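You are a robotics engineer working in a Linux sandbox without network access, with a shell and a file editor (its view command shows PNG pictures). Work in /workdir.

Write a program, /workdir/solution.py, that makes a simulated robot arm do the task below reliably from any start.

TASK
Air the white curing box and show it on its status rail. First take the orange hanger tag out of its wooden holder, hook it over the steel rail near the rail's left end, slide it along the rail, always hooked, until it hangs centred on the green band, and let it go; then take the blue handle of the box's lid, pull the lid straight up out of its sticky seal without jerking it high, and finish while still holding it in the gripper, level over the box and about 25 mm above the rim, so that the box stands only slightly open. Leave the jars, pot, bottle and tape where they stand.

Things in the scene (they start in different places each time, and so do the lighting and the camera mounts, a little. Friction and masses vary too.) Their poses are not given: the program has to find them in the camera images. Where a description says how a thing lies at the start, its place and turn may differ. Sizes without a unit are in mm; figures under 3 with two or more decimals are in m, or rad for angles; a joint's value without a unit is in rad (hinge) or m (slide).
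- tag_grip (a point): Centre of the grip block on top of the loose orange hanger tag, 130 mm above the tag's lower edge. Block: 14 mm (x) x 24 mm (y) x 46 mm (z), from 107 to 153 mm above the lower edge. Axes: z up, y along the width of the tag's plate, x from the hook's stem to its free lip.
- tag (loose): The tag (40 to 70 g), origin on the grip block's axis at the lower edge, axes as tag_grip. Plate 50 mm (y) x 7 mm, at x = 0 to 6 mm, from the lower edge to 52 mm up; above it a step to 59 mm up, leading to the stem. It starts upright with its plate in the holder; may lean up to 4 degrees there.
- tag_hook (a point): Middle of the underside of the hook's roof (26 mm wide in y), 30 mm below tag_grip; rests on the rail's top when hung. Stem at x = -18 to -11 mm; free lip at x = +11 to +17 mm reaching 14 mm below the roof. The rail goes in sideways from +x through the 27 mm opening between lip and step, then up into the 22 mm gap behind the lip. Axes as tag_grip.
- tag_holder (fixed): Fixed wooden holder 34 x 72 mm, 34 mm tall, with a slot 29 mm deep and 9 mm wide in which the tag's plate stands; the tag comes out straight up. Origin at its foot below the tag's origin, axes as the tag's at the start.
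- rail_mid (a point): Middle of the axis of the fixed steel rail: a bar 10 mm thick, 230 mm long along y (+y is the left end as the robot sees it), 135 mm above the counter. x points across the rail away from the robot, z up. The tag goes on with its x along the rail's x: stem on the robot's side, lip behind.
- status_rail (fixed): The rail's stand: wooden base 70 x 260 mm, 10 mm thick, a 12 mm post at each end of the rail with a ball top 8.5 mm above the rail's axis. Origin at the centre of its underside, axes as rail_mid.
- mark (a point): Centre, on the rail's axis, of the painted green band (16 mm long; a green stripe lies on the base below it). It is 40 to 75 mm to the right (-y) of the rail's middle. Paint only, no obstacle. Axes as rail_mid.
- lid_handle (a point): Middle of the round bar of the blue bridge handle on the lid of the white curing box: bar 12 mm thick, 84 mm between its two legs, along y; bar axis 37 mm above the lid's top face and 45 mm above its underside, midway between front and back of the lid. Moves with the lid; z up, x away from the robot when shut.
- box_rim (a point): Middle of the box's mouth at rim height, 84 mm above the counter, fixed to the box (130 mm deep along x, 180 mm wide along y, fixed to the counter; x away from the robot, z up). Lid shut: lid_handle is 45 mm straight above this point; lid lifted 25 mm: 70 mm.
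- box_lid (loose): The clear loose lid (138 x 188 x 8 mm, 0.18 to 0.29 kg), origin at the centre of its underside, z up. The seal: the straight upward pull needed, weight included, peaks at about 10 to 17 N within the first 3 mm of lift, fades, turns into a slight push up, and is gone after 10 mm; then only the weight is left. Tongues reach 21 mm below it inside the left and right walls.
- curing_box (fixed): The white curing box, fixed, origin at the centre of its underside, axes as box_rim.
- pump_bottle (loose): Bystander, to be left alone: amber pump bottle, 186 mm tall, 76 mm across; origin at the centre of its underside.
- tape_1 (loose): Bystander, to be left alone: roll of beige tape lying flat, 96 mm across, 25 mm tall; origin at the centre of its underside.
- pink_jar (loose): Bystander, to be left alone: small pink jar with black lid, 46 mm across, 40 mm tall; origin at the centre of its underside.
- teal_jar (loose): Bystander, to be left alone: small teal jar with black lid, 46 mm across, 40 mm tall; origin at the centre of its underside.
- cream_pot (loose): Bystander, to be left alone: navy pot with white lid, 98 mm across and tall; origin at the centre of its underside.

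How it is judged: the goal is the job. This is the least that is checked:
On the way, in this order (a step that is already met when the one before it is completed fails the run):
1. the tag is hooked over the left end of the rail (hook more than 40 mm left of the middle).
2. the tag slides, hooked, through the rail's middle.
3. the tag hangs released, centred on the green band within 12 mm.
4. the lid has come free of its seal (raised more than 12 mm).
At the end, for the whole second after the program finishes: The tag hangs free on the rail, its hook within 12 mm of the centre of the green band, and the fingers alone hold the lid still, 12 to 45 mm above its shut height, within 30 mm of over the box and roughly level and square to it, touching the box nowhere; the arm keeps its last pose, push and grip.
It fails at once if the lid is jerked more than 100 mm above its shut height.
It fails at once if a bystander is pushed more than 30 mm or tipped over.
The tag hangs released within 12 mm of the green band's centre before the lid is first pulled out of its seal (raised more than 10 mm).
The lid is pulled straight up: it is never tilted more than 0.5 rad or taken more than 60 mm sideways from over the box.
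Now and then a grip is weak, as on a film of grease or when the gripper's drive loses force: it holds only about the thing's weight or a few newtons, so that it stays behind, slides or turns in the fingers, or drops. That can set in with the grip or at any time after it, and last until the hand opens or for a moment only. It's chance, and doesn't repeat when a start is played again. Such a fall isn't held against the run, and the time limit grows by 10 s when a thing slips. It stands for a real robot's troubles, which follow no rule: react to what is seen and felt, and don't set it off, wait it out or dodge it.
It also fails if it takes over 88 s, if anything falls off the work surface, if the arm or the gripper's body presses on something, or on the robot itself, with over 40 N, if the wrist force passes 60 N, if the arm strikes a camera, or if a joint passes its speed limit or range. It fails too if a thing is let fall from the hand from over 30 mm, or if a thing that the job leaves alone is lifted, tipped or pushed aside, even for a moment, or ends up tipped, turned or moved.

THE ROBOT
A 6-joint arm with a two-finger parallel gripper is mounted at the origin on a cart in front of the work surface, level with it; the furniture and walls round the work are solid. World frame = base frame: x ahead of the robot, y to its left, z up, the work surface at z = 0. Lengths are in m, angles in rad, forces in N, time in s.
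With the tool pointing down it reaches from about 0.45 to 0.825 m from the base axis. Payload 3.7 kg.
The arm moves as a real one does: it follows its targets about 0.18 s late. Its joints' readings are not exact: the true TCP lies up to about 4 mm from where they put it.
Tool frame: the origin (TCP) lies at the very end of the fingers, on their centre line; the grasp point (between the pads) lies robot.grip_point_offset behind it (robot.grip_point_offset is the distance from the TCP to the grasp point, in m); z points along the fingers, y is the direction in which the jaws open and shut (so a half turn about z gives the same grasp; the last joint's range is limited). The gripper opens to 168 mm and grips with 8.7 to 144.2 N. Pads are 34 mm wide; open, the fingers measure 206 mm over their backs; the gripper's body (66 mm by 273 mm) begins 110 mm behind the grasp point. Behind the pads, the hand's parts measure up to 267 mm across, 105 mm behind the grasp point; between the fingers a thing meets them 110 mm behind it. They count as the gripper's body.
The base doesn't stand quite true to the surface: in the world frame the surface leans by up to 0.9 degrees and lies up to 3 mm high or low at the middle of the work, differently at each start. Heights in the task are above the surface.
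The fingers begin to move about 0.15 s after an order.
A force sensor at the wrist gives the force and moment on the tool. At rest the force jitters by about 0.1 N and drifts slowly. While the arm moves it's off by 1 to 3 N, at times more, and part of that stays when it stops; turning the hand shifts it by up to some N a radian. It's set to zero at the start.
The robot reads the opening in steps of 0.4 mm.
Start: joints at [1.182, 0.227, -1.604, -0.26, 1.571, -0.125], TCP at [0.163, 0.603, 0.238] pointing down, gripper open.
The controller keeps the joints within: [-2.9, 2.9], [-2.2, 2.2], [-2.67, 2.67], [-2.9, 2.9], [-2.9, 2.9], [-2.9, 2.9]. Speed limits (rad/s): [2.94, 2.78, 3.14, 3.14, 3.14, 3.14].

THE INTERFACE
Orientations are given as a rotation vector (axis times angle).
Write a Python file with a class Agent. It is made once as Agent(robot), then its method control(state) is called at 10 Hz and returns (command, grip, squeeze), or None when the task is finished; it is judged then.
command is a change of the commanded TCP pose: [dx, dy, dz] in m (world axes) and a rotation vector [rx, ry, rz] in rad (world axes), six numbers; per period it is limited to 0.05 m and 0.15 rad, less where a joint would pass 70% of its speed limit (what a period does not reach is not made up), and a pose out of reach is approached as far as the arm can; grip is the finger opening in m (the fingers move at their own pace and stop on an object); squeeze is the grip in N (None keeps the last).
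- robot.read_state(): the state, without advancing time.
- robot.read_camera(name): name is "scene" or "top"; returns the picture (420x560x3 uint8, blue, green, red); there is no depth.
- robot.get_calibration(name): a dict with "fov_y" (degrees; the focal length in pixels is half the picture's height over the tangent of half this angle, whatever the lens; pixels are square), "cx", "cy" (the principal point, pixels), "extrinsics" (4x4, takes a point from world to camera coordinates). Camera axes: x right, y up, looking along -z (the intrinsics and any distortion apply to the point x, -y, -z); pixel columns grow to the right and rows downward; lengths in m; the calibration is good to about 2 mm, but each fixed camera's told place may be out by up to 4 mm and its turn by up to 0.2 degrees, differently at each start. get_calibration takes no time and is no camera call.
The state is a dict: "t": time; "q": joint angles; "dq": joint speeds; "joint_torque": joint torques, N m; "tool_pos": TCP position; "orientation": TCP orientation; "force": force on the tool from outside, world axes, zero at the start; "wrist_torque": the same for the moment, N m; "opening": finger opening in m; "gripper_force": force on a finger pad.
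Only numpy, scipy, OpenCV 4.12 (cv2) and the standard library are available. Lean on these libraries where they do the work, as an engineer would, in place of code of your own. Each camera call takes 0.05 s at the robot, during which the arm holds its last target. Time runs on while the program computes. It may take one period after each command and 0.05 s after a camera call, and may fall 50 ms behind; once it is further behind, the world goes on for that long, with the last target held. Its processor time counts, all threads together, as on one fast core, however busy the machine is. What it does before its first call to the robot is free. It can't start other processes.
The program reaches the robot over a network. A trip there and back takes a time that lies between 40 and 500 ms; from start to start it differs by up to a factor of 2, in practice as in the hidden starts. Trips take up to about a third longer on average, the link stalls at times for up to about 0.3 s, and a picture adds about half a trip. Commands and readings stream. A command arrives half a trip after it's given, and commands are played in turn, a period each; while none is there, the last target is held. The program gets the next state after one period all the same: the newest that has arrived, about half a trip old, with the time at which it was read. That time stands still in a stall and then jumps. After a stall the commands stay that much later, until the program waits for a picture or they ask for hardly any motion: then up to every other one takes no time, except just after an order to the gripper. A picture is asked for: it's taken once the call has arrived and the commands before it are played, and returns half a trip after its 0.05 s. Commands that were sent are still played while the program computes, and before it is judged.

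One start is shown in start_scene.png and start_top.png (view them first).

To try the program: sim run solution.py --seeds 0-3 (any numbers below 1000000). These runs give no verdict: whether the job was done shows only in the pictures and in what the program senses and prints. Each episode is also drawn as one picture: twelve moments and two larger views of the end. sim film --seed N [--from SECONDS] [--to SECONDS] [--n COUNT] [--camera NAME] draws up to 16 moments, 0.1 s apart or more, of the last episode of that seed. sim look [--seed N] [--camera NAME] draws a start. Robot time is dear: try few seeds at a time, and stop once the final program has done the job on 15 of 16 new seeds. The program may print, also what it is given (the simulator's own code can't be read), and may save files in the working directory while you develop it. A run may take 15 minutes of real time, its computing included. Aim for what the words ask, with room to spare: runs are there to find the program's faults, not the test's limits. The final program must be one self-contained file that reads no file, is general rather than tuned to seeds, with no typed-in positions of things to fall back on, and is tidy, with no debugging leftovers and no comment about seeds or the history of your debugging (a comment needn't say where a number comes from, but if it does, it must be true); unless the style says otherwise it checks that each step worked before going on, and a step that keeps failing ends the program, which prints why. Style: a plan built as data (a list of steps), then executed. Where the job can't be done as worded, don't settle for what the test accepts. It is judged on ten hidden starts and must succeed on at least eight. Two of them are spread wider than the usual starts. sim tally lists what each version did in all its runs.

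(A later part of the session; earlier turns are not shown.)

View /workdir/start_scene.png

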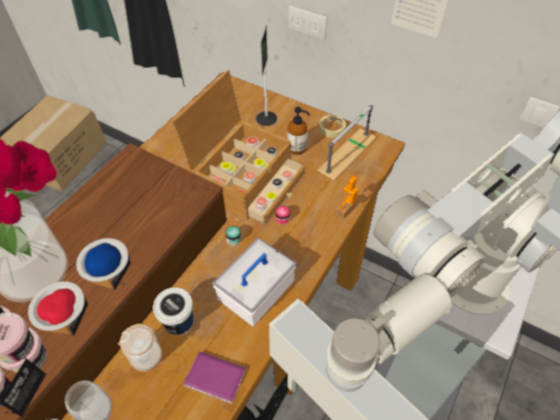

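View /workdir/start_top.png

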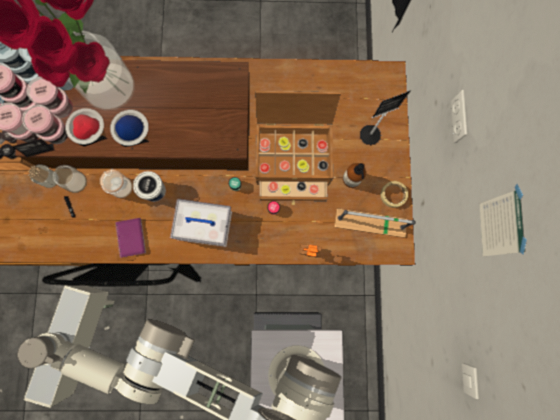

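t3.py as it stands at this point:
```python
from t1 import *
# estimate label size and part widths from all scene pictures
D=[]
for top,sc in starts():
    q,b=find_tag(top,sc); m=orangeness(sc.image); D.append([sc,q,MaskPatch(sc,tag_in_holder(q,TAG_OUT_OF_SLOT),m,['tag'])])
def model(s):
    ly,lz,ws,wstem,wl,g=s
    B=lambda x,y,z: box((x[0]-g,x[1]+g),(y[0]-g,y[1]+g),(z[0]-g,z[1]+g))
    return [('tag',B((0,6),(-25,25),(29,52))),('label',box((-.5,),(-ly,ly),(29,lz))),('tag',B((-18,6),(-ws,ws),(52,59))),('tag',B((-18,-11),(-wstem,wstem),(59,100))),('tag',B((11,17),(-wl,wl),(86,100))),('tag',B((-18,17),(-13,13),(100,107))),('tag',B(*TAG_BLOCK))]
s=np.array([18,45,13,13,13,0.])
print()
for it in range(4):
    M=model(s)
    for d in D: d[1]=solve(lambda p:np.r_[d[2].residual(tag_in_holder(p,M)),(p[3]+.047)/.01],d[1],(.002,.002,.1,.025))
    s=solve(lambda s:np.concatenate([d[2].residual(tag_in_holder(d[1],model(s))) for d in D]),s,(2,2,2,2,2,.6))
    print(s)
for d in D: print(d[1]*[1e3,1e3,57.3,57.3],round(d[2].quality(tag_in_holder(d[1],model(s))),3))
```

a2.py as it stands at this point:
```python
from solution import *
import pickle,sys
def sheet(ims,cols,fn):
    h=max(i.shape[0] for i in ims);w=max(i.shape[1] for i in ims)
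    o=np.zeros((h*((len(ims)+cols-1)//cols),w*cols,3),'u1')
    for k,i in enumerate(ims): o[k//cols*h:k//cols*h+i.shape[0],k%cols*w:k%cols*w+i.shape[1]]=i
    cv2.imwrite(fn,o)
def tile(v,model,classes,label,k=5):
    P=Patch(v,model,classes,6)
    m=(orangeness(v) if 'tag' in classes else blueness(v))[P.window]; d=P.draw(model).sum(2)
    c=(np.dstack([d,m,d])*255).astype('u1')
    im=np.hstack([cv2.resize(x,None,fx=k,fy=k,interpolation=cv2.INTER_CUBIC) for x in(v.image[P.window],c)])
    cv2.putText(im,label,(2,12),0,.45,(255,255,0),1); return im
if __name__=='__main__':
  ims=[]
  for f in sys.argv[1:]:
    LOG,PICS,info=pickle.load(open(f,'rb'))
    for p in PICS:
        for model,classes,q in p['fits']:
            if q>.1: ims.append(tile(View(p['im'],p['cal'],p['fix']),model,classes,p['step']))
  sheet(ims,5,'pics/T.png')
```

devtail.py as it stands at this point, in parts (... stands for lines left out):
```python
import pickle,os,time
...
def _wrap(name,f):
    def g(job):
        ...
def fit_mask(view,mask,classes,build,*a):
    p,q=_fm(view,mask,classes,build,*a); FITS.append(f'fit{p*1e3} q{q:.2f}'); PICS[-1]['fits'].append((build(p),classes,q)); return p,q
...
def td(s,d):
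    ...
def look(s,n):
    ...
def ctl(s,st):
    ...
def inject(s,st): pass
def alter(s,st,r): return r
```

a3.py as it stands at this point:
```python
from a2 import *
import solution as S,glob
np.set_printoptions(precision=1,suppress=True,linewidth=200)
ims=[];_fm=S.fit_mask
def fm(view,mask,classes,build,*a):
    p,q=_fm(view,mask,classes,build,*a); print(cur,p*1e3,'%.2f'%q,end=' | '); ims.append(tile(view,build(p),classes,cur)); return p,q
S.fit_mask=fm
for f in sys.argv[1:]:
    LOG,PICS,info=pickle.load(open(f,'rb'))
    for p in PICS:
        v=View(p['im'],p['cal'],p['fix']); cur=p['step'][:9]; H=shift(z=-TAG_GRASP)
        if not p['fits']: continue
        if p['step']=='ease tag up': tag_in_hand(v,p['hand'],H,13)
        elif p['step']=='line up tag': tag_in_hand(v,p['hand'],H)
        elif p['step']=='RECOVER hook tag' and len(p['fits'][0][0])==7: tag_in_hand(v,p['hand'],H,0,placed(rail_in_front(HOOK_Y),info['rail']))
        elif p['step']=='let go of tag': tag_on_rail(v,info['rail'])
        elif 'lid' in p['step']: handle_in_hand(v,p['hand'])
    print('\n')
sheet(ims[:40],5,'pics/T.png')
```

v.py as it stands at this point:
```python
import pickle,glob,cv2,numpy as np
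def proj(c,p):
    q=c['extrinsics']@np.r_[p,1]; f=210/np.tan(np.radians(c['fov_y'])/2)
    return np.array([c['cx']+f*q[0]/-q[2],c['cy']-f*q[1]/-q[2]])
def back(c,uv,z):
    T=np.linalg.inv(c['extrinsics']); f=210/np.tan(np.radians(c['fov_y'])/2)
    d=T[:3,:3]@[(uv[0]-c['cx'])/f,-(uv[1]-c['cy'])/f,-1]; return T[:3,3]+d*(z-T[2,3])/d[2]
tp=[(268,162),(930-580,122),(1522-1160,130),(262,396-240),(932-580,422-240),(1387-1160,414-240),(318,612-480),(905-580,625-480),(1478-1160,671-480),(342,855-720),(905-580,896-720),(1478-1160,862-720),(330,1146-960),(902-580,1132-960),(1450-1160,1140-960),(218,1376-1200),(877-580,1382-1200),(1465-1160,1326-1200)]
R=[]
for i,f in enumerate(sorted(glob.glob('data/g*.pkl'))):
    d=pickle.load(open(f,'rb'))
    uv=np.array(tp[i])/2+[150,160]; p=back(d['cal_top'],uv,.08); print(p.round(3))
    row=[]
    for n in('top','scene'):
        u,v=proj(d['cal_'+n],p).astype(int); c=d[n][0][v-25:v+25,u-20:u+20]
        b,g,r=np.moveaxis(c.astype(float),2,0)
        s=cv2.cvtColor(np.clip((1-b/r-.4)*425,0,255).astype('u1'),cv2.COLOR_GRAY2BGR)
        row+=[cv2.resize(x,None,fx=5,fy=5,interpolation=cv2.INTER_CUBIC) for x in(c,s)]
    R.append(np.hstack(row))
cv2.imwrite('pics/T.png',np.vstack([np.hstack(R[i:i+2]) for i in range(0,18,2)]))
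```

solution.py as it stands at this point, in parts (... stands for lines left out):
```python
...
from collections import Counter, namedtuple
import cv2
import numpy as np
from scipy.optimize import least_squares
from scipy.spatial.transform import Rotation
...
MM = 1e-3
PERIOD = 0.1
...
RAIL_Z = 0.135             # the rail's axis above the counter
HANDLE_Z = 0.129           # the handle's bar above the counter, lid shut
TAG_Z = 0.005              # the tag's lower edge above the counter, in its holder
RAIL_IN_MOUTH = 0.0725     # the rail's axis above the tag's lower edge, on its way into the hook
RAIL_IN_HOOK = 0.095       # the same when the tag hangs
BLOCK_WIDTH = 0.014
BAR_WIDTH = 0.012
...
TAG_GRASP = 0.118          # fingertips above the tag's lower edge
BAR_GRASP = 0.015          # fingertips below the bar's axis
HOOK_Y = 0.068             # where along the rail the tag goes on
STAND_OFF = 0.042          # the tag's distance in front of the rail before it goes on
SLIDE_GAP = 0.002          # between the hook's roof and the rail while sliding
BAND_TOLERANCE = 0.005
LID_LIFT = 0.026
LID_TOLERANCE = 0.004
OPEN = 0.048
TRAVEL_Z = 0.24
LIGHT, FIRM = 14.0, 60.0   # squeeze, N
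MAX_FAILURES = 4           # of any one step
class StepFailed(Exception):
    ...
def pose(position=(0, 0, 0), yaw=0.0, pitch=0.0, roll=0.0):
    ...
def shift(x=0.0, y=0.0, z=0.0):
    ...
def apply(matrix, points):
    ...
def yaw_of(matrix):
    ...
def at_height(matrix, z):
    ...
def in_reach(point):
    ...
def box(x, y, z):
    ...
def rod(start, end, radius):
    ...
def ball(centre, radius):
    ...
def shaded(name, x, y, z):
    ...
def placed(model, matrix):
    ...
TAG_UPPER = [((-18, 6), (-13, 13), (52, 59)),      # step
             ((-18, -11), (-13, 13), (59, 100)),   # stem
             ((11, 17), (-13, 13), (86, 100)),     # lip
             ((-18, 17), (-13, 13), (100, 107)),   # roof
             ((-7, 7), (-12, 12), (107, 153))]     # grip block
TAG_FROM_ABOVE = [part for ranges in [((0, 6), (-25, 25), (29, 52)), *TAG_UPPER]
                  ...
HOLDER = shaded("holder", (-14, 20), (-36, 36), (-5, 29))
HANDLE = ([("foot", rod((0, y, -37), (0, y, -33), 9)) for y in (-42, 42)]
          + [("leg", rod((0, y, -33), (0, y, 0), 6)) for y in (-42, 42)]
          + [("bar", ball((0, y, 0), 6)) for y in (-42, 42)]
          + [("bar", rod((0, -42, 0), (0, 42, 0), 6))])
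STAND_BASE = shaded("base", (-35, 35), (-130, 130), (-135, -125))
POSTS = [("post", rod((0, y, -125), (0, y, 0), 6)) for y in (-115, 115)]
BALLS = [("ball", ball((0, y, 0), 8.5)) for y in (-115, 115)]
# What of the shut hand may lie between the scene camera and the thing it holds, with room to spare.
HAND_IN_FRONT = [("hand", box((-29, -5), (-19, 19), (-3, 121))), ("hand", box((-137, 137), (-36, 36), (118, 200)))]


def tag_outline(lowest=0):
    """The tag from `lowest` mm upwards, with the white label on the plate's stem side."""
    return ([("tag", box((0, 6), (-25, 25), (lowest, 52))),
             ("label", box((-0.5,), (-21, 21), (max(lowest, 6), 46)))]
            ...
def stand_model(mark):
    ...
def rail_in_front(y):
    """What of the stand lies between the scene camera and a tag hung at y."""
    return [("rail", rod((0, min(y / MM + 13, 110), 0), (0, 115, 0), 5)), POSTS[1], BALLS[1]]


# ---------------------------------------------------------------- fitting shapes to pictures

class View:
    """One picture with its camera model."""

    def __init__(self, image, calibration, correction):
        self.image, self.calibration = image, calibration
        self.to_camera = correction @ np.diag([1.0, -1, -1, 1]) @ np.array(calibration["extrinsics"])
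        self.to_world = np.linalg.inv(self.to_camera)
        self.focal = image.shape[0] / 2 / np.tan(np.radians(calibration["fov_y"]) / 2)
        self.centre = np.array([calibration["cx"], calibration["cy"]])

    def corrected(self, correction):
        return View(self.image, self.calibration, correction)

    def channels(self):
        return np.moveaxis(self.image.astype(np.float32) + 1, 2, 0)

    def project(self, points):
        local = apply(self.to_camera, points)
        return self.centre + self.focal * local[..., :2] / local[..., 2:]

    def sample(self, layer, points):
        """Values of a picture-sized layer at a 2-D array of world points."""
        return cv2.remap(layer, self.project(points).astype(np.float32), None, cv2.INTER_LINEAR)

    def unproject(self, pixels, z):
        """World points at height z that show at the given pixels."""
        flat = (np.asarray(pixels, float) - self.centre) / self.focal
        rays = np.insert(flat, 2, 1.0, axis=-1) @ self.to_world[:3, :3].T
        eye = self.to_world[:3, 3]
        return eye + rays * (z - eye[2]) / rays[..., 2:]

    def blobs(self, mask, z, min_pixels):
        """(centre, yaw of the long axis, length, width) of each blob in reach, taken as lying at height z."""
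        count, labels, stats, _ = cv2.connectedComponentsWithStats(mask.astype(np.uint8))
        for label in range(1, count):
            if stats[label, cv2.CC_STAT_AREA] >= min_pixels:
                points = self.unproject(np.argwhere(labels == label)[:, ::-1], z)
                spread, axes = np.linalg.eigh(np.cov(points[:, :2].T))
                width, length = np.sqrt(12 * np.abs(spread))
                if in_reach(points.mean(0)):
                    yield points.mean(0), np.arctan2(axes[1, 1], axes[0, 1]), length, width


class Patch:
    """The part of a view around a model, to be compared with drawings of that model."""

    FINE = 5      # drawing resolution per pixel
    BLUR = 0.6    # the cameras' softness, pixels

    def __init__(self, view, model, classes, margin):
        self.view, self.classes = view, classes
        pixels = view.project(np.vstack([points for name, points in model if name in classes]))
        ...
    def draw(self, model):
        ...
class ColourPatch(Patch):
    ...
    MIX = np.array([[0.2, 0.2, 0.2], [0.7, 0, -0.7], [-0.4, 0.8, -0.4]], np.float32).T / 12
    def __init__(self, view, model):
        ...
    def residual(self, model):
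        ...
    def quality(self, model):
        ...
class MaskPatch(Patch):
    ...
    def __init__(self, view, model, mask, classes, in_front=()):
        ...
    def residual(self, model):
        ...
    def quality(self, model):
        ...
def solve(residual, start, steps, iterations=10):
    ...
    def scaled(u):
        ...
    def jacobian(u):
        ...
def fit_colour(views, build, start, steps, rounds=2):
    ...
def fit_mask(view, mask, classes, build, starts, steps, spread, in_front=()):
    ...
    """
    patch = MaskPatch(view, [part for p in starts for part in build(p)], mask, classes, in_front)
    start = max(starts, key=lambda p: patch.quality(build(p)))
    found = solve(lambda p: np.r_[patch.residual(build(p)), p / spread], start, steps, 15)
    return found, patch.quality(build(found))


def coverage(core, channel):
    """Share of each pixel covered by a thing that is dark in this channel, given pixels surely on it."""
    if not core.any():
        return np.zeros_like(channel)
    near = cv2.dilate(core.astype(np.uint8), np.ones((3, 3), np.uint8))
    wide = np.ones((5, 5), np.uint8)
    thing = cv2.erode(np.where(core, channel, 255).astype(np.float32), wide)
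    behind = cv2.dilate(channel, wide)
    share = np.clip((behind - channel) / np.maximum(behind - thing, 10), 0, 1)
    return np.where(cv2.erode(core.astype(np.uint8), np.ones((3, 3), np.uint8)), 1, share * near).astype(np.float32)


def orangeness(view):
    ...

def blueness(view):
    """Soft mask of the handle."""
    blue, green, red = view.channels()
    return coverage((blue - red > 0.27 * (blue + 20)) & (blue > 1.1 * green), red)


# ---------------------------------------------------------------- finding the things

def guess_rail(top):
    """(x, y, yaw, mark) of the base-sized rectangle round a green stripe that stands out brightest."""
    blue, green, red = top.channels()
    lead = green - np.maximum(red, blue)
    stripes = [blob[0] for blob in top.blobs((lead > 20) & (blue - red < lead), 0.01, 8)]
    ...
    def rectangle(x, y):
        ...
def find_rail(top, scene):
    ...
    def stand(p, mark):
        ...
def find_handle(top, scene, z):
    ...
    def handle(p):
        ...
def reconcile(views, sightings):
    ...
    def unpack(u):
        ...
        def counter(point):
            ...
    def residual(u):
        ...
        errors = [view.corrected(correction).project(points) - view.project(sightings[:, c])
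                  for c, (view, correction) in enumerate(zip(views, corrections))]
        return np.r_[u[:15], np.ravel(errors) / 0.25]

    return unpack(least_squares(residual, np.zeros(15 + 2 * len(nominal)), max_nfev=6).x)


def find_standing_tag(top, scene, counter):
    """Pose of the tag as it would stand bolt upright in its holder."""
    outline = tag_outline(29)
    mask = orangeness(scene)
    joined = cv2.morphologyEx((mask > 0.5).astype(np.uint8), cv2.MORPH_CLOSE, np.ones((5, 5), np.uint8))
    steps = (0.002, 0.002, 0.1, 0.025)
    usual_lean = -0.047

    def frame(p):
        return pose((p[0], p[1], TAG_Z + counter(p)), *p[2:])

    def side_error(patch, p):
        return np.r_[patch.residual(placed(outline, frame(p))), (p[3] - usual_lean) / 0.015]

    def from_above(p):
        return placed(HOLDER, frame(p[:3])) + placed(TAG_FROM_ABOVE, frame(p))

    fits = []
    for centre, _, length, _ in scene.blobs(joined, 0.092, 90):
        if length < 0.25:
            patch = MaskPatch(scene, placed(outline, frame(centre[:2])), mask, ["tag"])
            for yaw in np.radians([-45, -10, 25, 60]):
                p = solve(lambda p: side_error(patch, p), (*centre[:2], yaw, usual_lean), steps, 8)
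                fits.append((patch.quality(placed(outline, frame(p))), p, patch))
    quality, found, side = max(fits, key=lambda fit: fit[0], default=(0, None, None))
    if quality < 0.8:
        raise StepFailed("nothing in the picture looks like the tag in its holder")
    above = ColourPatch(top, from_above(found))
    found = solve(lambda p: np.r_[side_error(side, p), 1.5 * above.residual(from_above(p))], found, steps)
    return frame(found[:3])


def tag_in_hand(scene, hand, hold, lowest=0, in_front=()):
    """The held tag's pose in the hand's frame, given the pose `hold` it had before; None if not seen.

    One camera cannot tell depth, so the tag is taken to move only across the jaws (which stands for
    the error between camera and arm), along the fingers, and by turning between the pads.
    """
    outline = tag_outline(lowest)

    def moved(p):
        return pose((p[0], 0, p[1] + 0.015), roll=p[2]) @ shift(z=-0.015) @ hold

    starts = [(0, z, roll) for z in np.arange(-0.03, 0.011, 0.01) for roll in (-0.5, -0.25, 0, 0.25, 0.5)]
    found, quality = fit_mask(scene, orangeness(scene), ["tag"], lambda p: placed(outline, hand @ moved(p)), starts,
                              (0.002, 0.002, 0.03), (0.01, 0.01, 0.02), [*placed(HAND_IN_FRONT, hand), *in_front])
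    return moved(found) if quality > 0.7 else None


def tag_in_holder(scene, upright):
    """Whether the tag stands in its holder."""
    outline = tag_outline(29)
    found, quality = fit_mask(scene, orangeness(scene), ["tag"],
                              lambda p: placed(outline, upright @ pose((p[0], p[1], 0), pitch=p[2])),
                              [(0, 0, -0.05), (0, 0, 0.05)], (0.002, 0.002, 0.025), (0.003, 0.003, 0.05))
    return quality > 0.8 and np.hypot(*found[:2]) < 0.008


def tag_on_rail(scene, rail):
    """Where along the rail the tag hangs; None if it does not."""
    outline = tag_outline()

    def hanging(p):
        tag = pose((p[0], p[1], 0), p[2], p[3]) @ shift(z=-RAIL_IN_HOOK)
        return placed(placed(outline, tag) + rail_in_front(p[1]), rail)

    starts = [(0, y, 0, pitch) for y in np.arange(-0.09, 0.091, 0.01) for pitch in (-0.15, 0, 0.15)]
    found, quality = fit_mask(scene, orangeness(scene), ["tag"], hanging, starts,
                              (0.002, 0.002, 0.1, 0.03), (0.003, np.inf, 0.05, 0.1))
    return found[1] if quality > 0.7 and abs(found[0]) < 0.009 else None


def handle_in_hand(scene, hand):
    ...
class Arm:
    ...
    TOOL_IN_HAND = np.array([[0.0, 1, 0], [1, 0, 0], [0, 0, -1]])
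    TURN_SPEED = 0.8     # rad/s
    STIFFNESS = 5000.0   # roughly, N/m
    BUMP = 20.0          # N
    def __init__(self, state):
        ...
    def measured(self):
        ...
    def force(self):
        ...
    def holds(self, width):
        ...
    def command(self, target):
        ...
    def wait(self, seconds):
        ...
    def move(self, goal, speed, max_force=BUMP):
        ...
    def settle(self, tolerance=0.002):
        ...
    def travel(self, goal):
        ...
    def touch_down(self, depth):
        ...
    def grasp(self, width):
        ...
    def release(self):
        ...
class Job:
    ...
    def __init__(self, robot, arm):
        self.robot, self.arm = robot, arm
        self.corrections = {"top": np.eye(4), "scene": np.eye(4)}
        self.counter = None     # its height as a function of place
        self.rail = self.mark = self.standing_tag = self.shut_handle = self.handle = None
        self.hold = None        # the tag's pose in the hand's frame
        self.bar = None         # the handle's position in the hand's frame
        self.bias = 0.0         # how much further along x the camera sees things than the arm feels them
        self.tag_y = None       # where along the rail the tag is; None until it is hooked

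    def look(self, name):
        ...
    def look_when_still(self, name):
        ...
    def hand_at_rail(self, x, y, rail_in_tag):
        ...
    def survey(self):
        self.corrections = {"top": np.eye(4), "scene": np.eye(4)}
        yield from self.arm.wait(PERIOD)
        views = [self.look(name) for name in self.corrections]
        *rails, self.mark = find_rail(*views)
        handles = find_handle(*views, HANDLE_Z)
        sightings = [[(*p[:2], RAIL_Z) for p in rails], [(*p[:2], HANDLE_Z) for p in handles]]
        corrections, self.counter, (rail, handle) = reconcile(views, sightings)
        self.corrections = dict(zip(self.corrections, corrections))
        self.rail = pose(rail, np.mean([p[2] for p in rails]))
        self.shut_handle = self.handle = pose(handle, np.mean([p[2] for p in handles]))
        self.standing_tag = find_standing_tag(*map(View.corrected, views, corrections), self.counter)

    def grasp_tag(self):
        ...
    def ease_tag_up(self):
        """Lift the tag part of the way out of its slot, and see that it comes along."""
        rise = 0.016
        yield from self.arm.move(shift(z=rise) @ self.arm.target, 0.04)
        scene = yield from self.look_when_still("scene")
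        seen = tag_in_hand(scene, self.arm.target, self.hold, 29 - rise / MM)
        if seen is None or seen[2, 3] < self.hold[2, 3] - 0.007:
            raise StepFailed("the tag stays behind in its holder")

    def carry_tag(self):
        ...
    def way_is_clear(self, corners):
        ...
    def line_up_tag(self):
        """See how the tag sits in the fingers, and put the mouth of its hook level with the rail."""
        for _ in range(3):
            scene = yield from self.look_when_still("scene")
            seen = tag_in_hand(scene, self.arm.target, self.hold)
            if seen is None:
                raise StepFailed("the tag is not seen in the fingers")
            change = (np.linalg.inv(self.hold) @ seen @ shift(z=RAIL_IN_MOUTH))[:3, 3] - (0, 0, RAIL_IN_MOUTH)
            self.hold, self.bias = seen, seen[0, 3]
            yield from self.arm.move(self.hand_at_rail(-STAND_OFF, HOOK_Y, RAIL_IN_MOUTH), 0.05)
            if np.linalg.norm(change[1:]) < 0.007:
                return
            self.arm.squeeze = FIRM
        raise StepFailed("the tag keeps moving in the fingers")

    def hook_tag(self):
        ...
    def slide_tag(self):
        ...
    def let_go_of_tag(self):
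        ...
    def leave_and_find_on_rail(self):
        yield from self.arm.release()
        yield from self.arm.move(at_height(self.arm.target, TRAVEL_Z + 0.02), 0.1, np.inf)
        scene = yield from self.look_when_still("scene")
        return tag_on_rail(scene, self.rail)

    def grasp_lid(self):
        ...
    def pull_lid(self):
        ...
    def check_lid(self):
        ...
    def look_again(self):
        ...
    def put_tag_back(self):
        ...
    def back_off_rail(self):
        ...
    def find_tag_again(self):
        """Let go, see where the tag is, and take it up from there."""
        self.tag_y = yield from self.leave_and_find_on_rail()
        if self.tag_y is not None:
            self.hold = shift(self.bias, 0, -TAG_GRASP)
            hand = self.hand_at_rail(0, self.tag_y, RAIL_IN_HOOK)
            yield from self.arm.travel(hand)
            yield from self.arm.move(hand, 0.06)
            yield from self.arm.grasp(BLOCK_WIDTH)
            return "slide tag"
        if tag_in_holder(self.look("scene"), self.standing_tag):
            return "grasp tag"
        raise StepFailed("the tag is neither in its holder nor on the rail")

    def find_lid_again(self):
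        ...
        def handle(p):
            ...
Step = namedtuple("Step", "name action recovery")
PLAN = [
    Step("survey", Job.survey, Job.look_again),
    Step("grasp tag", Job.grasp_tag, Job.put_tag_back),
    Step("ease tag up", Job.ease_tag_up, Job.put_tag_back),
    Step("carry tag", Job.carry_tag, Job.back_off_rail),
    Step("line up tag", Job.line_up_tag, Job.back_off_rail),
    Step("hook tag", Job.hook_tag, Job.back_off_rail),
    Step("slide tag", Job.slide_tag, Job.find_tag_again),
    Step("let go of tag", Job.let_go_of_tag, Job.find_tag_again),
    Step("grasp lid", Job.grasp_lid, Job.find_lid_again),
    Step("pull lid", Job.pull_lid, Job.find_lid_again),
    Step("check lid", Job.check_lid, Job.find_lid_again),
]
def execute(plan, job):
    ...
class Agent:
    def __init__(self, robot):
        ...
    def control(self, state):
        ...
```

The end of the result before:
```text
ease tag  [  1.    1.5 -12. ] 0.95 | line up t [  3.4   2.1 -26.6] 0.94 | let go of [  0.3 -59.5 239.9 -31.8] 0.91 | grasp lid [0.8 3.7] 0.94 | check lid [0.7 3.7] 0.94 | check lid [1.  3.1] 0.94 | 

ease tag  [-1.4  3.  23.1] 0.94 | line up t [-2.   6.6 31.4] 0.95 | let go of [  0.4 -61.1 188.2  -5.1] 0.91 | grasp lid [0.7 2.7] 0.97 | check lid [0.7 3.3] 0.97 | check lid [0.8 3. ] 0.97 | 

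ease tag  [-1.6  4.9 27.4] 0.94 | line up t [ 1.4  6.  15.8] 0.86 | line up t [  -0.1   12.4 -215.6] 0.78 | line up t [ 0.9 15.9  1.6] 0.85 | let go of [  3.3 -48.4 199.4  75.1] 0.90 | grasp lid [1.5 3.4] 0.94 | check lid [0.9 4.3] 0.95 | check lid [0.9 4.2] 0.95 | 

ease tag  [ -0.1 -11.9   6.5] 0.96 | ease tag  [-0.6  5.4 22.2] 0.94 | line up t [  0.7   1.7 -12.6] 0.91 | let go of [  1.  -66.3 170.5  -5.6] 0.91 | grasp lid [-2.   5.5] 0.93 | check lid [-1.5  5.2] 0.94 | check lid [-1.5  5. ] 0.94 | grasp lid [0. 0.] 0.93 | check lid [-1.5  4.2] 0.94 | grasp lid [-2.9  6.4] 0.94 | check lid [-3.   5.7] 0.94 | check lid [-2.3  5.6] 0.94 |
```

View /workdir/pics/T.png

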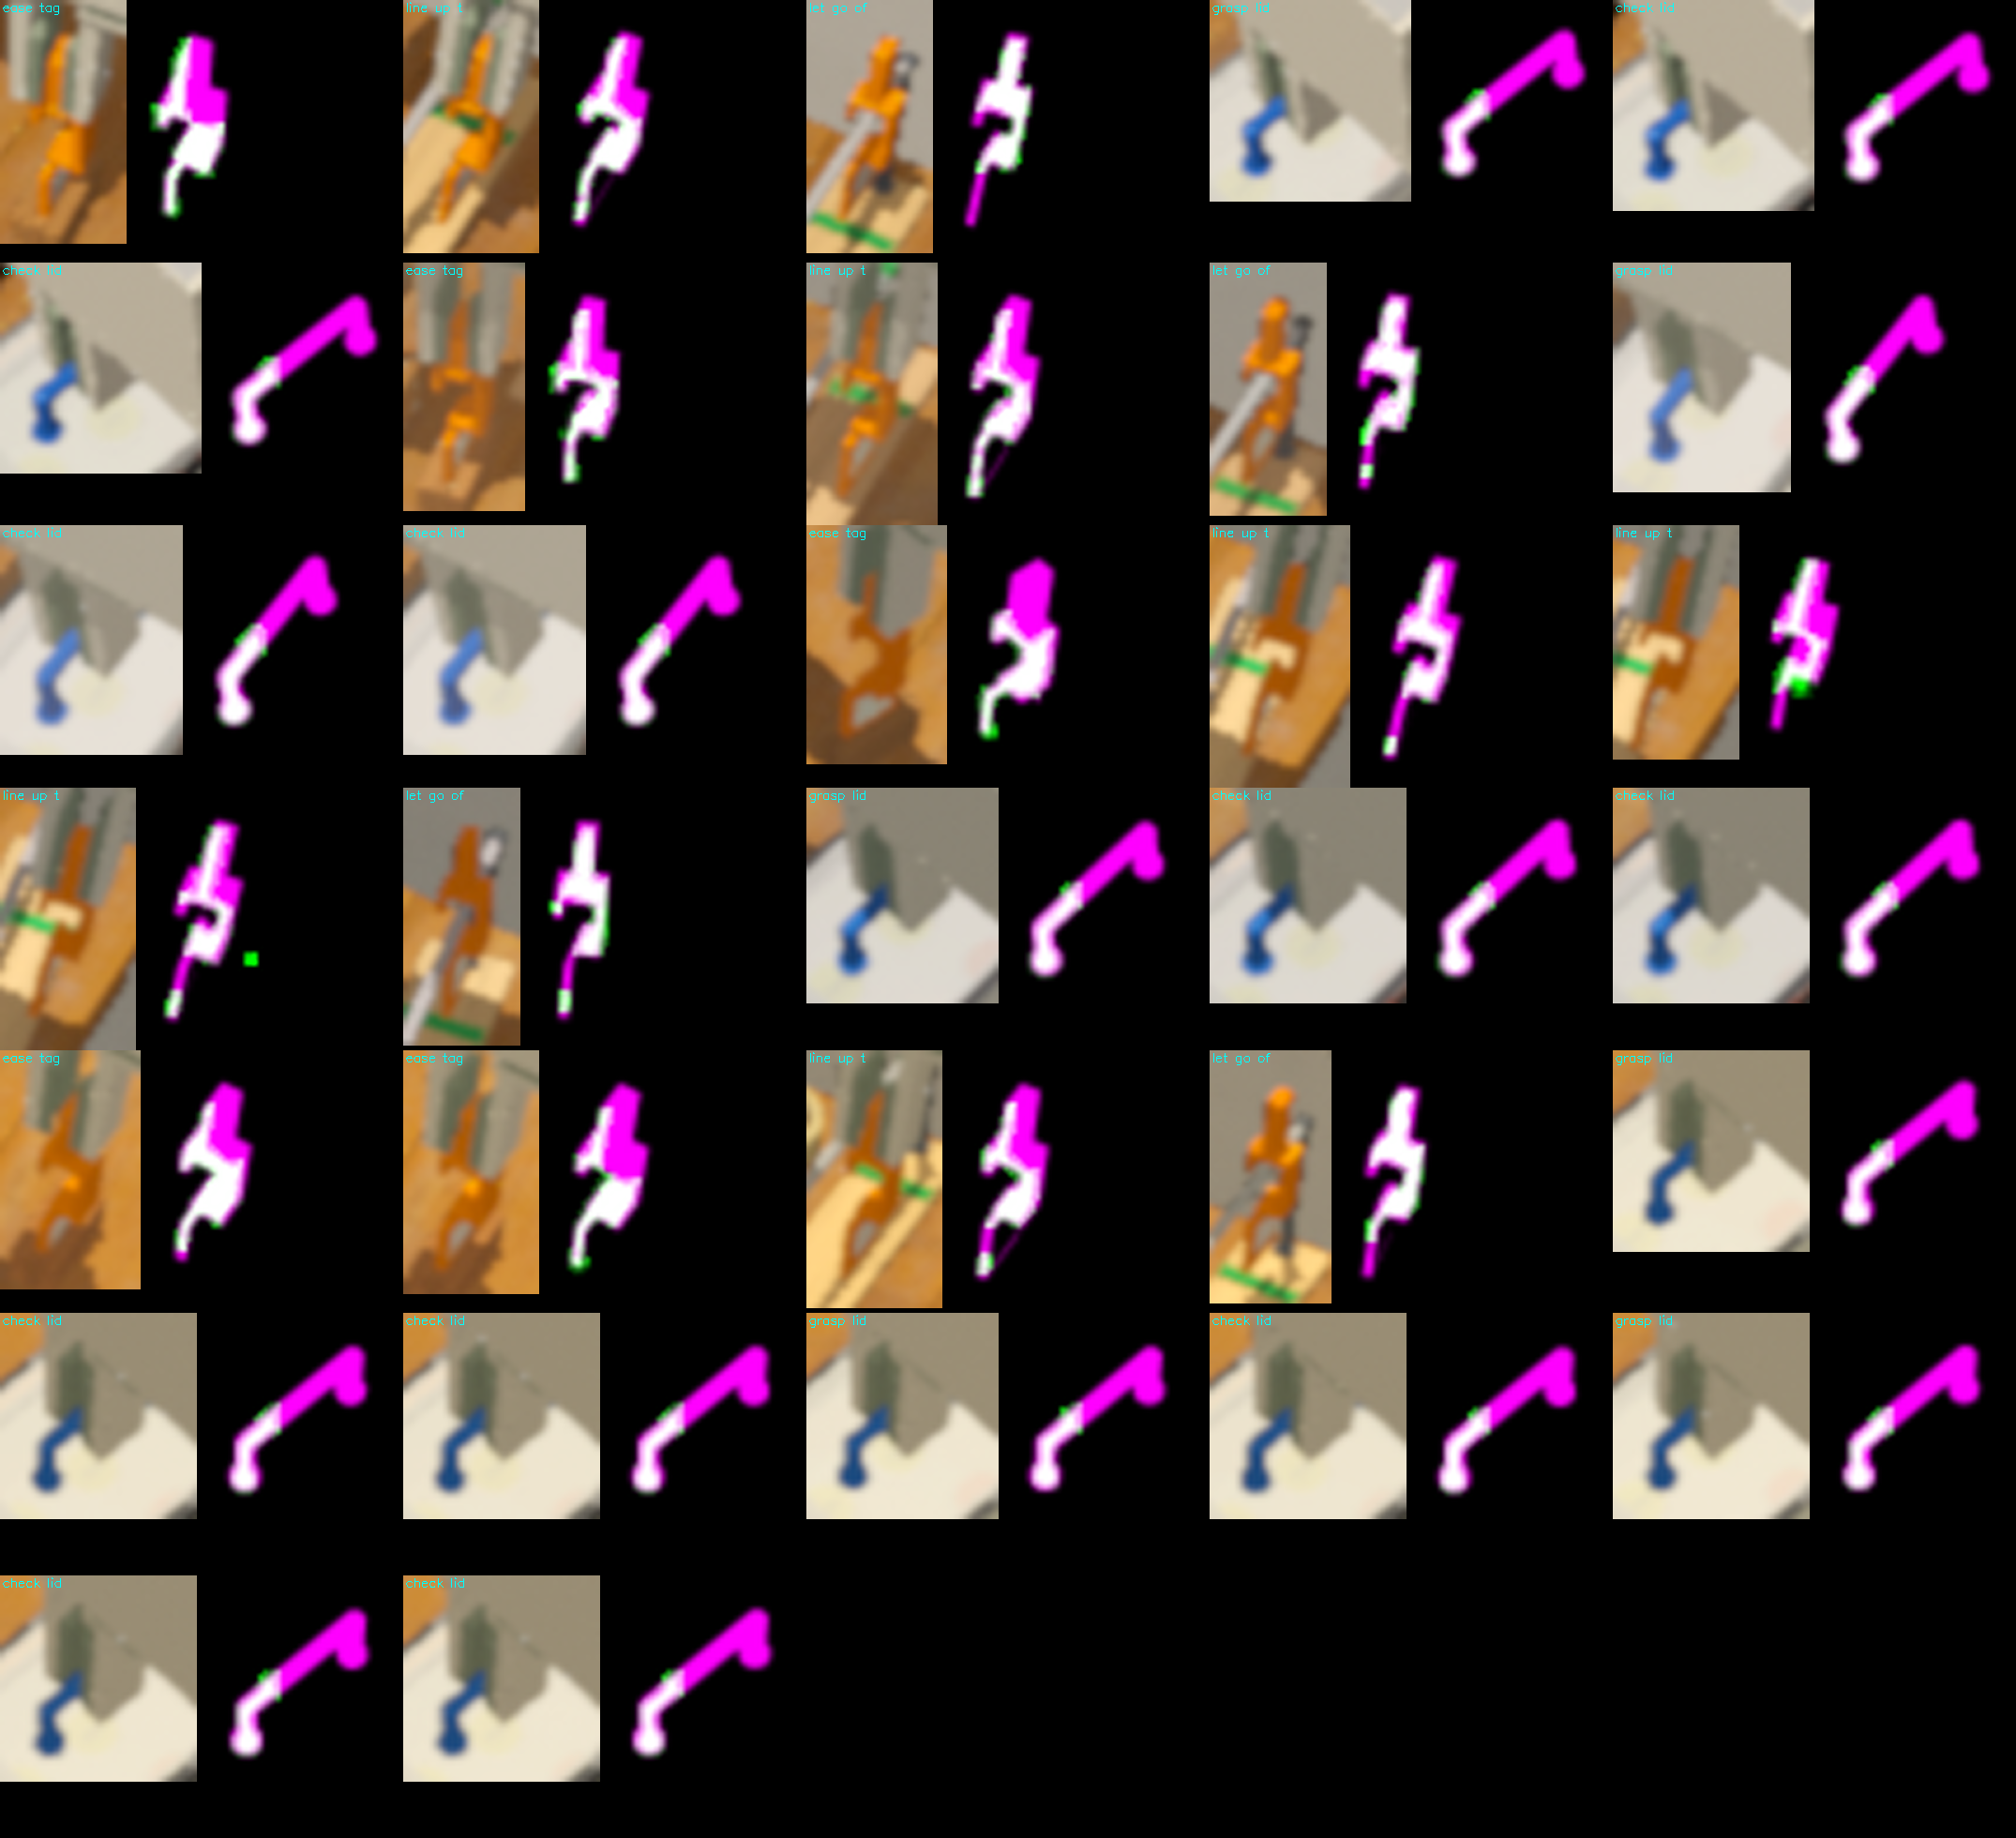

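```bash
cd /workdir; cat > ed.py <<'E'
class Ed:
    def __init__(e,fn='solution.py'): e.fn=fn; e.s=open(fn).read()
    def rep(e,a,b,n=1):
        assert e.s.count(a)==n,(e.s.count(a),a); e.s=e.s.replace(a,b)
    def between(e,a,b,new):
        i=e.s.index(a);j=e.s.index(b,i); e.s=e.s[:i]+new+e.s[j:]
    def save(e): open(e.fn,'w').write(e.s)
E
python3 - <<'E'
from ed import *
e=Ed()
e.between('def coverage','# ---------------------------------------------------------------- finding','''class Orange:
    """Soft masks of the tag, whose orange is purer than the wood's both in light and in shade."""

    def __init__(self, first):
        purity, warm = self.measure(first)
        self.wood = np.median(purity[warm & (purity > 0.55)])
        self.tag = np.sort(purity[warm])[-60]
        self.first = purity
        self.behind = np.full_like(purity, self.wood)

    @staticmethod
    def measure(view):
        blue, green, red = view.channels()
        return 1 - blue / red, (green > 0.35 * red) & (green < 0.9 * red) & (red > 60)

    def learn_background(self, view, tag):
        """From now on, take the first picture, less the model `tag`, as what lies behind the tag."""
        patch = Patch(view, tag, ["tag"], 7)
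        self.behind = self.first.copy()
        self.behind[patch.window][patch.draw(tag)[..., 0] > 0.002] = self.wood

    def mask(self, view):
        purity, warm = self.measure(view)
        share = (purity - self.behind) / np.maximum(self.tag - self.behind, 0.6 * (self.tag - self.wood))
        return np.clip((share - 0.15) / 0.65, 0, 1) * warm


def blueness(view):
    """Soft mask of the handle: on and next to blue pixels, how much of the surroundings' red is missing."""
    blue, green, red = view.channels()
    core = (blue - red > 0.27 * (blue + 20)) & (blue > 1.1 * green)
    wide = np.ones((5, 5), np.uint8)
    handle, behind = cv2.erode(np.where(core, red, np.float32(255)), wide), cv2.dilate(red, wide)
    share = np.clip((behind - red) / np.maximum(behind - handle, 10), 0, 1)
    return share * cv2.dilate(core.astype(np.uint8), np.ones((3, 3), np.uint8))


''')
e.rep("def find_standing_tag(top, scene, counter):","def find_standing_tag(top, scene, orange, counter):")
e.rep("    mask = orangeness(scene)\n","    mask = orange.mask(scene)\n")
e.rep("    return frame(found[:3])\n","    orange.learn_background(scene, placed([(\"tag\", points) for _, points in outline + HOLDER], frame(found)))\n    return frame(found[:3])\n")
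e.rep("orangeness(scene)","orange.mask(scene)",3)
for f in ('tag_in_hand','tag_in_holder','tag_on_rail'): e.rep(f"def {f}(scene, ",f"def {f}(scene, orange, ")
e.rep("tag_in_hand(scene, self.arm","tag_in_hand(scene, self.orange, self.arm",3)
e.rep("tag_on_rail(scene, self.rail)","tag_on_rail(scene, self.orange, self.rail)")
e.rep('tag_in_holder(self.look("scene"), ','tag_in_holder(self.look("scene"), self.orange, ')
e.rep("        self.standing_tag = find_standing_tag(*map(View.corrected, views, corrections), self.counter)","""        top, scene = map(View.corrected, views, corrections)
        self.orange = Orange(scene)
        self.standing_tag = find_standing_tag(top, scene, self.orange, self.counter)""")
e.rep("        self.counter = None ","        self.orange = None\n        self.counter = None ")
e.rep('box((-29, -5), (-19, 19), (-3, 121))','box((-29, 29), (-19, 19), (-3, 121))')
e.rep("""    FINE = 5      # drawing resolution per pixel""","""    FINE = 6      # drawing resolution per pixel""")
e.save()
e=Ed('a2.py'); e.rep("def tile(v,model,classes,label,k=5):","def tile(v,model,classes,label,mask,k=5):"); e.rep("(orangeness(v) if 'tag' in classes else blueness(v))","mask"); e.rep("for model,classes,q in","for model,classes,q,mask in"); e.rep("p['step']))","p['step'],mask))"); e.save()
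e=Ed('devtail.py'); e.rep("(build(p),classes,q)","(build(p),classes,q,mask.astype('f2').astype('f4'))"); e.save()
e=Ed('a3.py'); e.rep("classes,cur)","classes,cur,mask)"); e.rep("    for p in PICS:","""    top,sc=[View(p['im'],p['cal'],PICS[-2 if p['n']=='scene' else -1]['fix']) for p in PICS[:2]]
    O=Orange(sc); find_standing_tag(top,sc,O,lambda p:info['tag'][2,3]-TAG_Z)
    for p in PICS:"""); e.s=e.s.replace("tag_in_hand(v,","tag_in_hand(v,O,").replace("tag_on_rail(v,","tag_on_rail(v,O,"); e.save()
E
cat > t3.py <<'E'
from a2 import *
import solution as S,glob
np.set_printoptions(precision=1,suppress=True,linewidth=200)
D=[]
for f in sorted(glob.glob('data/g*.pkl')):
    d=pickle.load(open(f,'rb'))
    class R: read_camera=staticmethod(lambda n:d[n][0]); get_calibration=staticmethod(lambda n:d['cal_'+n])
    j=Job(R,Arm(d['state'])); list(j.survey()); sc=j.look('scene'); T=j.standing_tag
    print(T[:3,3]*1e3,np.degrees(yaw_of(T)).round(1),j.rail[:3,3]*1e3,round(j.mark*1e3))
    m=Orange(sc).mask(sc)
    D.append([T,np.array([0,0,-.047]),MaskPatch(sc,placed(tag_outline(29),T),m,['tag']),29])
def model(s,lo):
    ly,lz,ws,wstem,wl,wr,g,px=s
    B=lambda x,y,z: box((x[0]-g,x[1]+g),(y[0]-g,y[1]+g),(z[0]-g,z[1]+g))
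    return [('tag',B((0,6),(-25,25),(lo,52))),('label',box((-.5,),(-ly,ly),(max(lo,6),lz))),('tag',B((-18,px),(-ws,ws),(52,59))),('tag',B((-18,-11),(-wstem,wstem),(59,100))),('tag',B((11,17),(-wl,wl),(86,100))),('tag',B((-18,17),(-wr,wr),(100,107))),('tag',B(*TAG_UPPER[-1]))]
s=np.array([21,46,13,13,13,13,0.,6])
F=lambda d,p:d[0]@pose((p[0],p[1],0),pitch=p[2])
for it in range(5):
    for d in D:
        M=model(s,d[3]); d[1]=solve(lambda p:np.r_[d[2].residual(placed(M,F(d,p))),(p[2]+.047)/.01],d[1],(.002,.002,.025))
    s=solve(lambda s:np.concatenate([d[2].residual(placed(model(s,d[3]),F(d,d[1]))) for d in D]),s,(2,2,2,2,2,2,.6,2))
    print(s,np.mean([d[1] for d in D],0)*1e3,np.std([d[1] for d in D],0)*1e3)
E
python3 t3.py; python3 a3.py data/r*.pkl
```

View /workdir/pics/T.png

```text
[458.3  61.2   5.4] -1.3 [ 617.8 -281.9  134.1] -69
[551.1 -61.4   4.2] 11.7 [ 524.5 -282.5  132.9] -61
[517.8 -88.8   4.8] -17.6 [ 448.6 -256.1  135. ] -47
[478.4  86.3   4.6] 7.9 [ 473.1 -260.5  131.6] -60
[453.5 -82.9   6. ] 4.9 [ 583.7 -217.4  136.7] -60
[455.  141.9   5.3] 31.6 [ 456.6 -231.   134.3] -60
[520.2 -28.4   4.9] 16.9 [ 559.5 -221.5  134.4] -50
[492.9 -50.4   4.5] -20.8 [ 508.9 -258.   133.4] -57
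[428.1 -20.8   5.4] -15.7 [ 538.6 -282.3  136.2] -60
[522.6 -44.4   4.6] 10.1 [ 488.3 -274.9  135.5] -75
[444.2 -48.8   4.8] 9.1 [ 537.7 -259.5  134.1] -54
[521.6 -11.3   4.9] -5.1 [ 579.4 -256.4  136.6] -53
[433.1 -52.    6.1] 19.2 [ 584.4 -272.5  137.8] -72
[438.2 -13.2   5. ] -18.6 [ 502.8 -207.9  135.1] -74
[455.5  33.6   5.1] 24.7 [ 529.4 -240.2  135.3] -54
[448.4 161.1   6.1] -14.2 [ 513.6 -253.9  131.7] -60
[431.5  25.    4.5] -26.8 [ 542.  -244.7  135. ] -41
[520.4  12.8   5. ] -1.0 [ 492.3 -245.9  133.8] -54
[22.4 47.4 12.9 12.1 11.1 13.4 -1.1  5.7] [  0.9  -0.7 -54.5] [1.  0.7 9.9]
[22.4 47.4 12.9 12.1 11.1 13.4 -1.1  5.7] [  0.8  -0.6 -50.8] [1.1 0.5 9.1]
[22.4 47.4 12.9 12.1 11.1 13.4 -1.1  5.7] [  0.8  -0.6 -51.2] [1.  0.5 9.7]
[22.4 47.4 12.9 12.1 11.1 13.4 -1.1  5.7] [  0.8  -0.6 -51.1] [1.  0.5 9.6]
[22.4 47.4 12.9 12.1 11.1 13.4 -1.1  5.7] [  0.8  -0.6 -51.1] [1.1 0.5 9.5]
ease tag  [0.3 3.6 4.3] 0.97 | line up t [  3.6   2.6 -18.2] 0.97 | let go of [  0.8 -60.3 176.7 -23.2] 0.96 | grasp lid [1.4 1.7] 0.95 | check lid [0.5 3.7] 0.95 | check lid [1.  2.9] 0.95 | 

ease tag  [-0.4  4.3 14.3] 0.92 | line up t [-1.   5.8 14.9] 0.96 | let go of [  0.5 -61.3 122.6  10.1] 0.95 | grasp lid [0.7 2.3] 0.97 | check lid [0.6 2.7] 0.97 | check lid [0.7 2.5] 0.97 | 

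ease tag  [0.6 5.8 4. ] 0.93 | line up t [ 2.   9.4 35.4] 0.85 | line up t [ 1.3 20.  24.5] 0.84 | line up t [ 1.4 20.1 26.3] 0.86 | let go of [  2.9 -47.4 157.5  86.7] 0.95 | grasp lid [1.2 4.1] 0.94 | check lid [1.2 4. ] 0.95 | check lid [1.3 3.7] 0.95 | 

ease tag  [  0.9 -12.4 -21.4] 0.94 | ease tag  [-0.4  8.8 22.1] 0.93 | line up t [  1.2   3.5 -11.7] 0.90 | let go of [  1.3 -67.  125.9  17.1] 0.96 | grasp lid [-1.7  5.2] 0.93 | check lid [-1.1  3.6] 0.93 | check lid [-1.2  3.6] 0.93 | grasp lid [-0.8  2.7] 0.94 | check lid [-1.4  3.9] 0.94 | grasp lid [-2.4  5.6] 0.94 | check lid [-2.6  4.4] 0.94 | check lid [-2.4  4.4] 0.95 |
```

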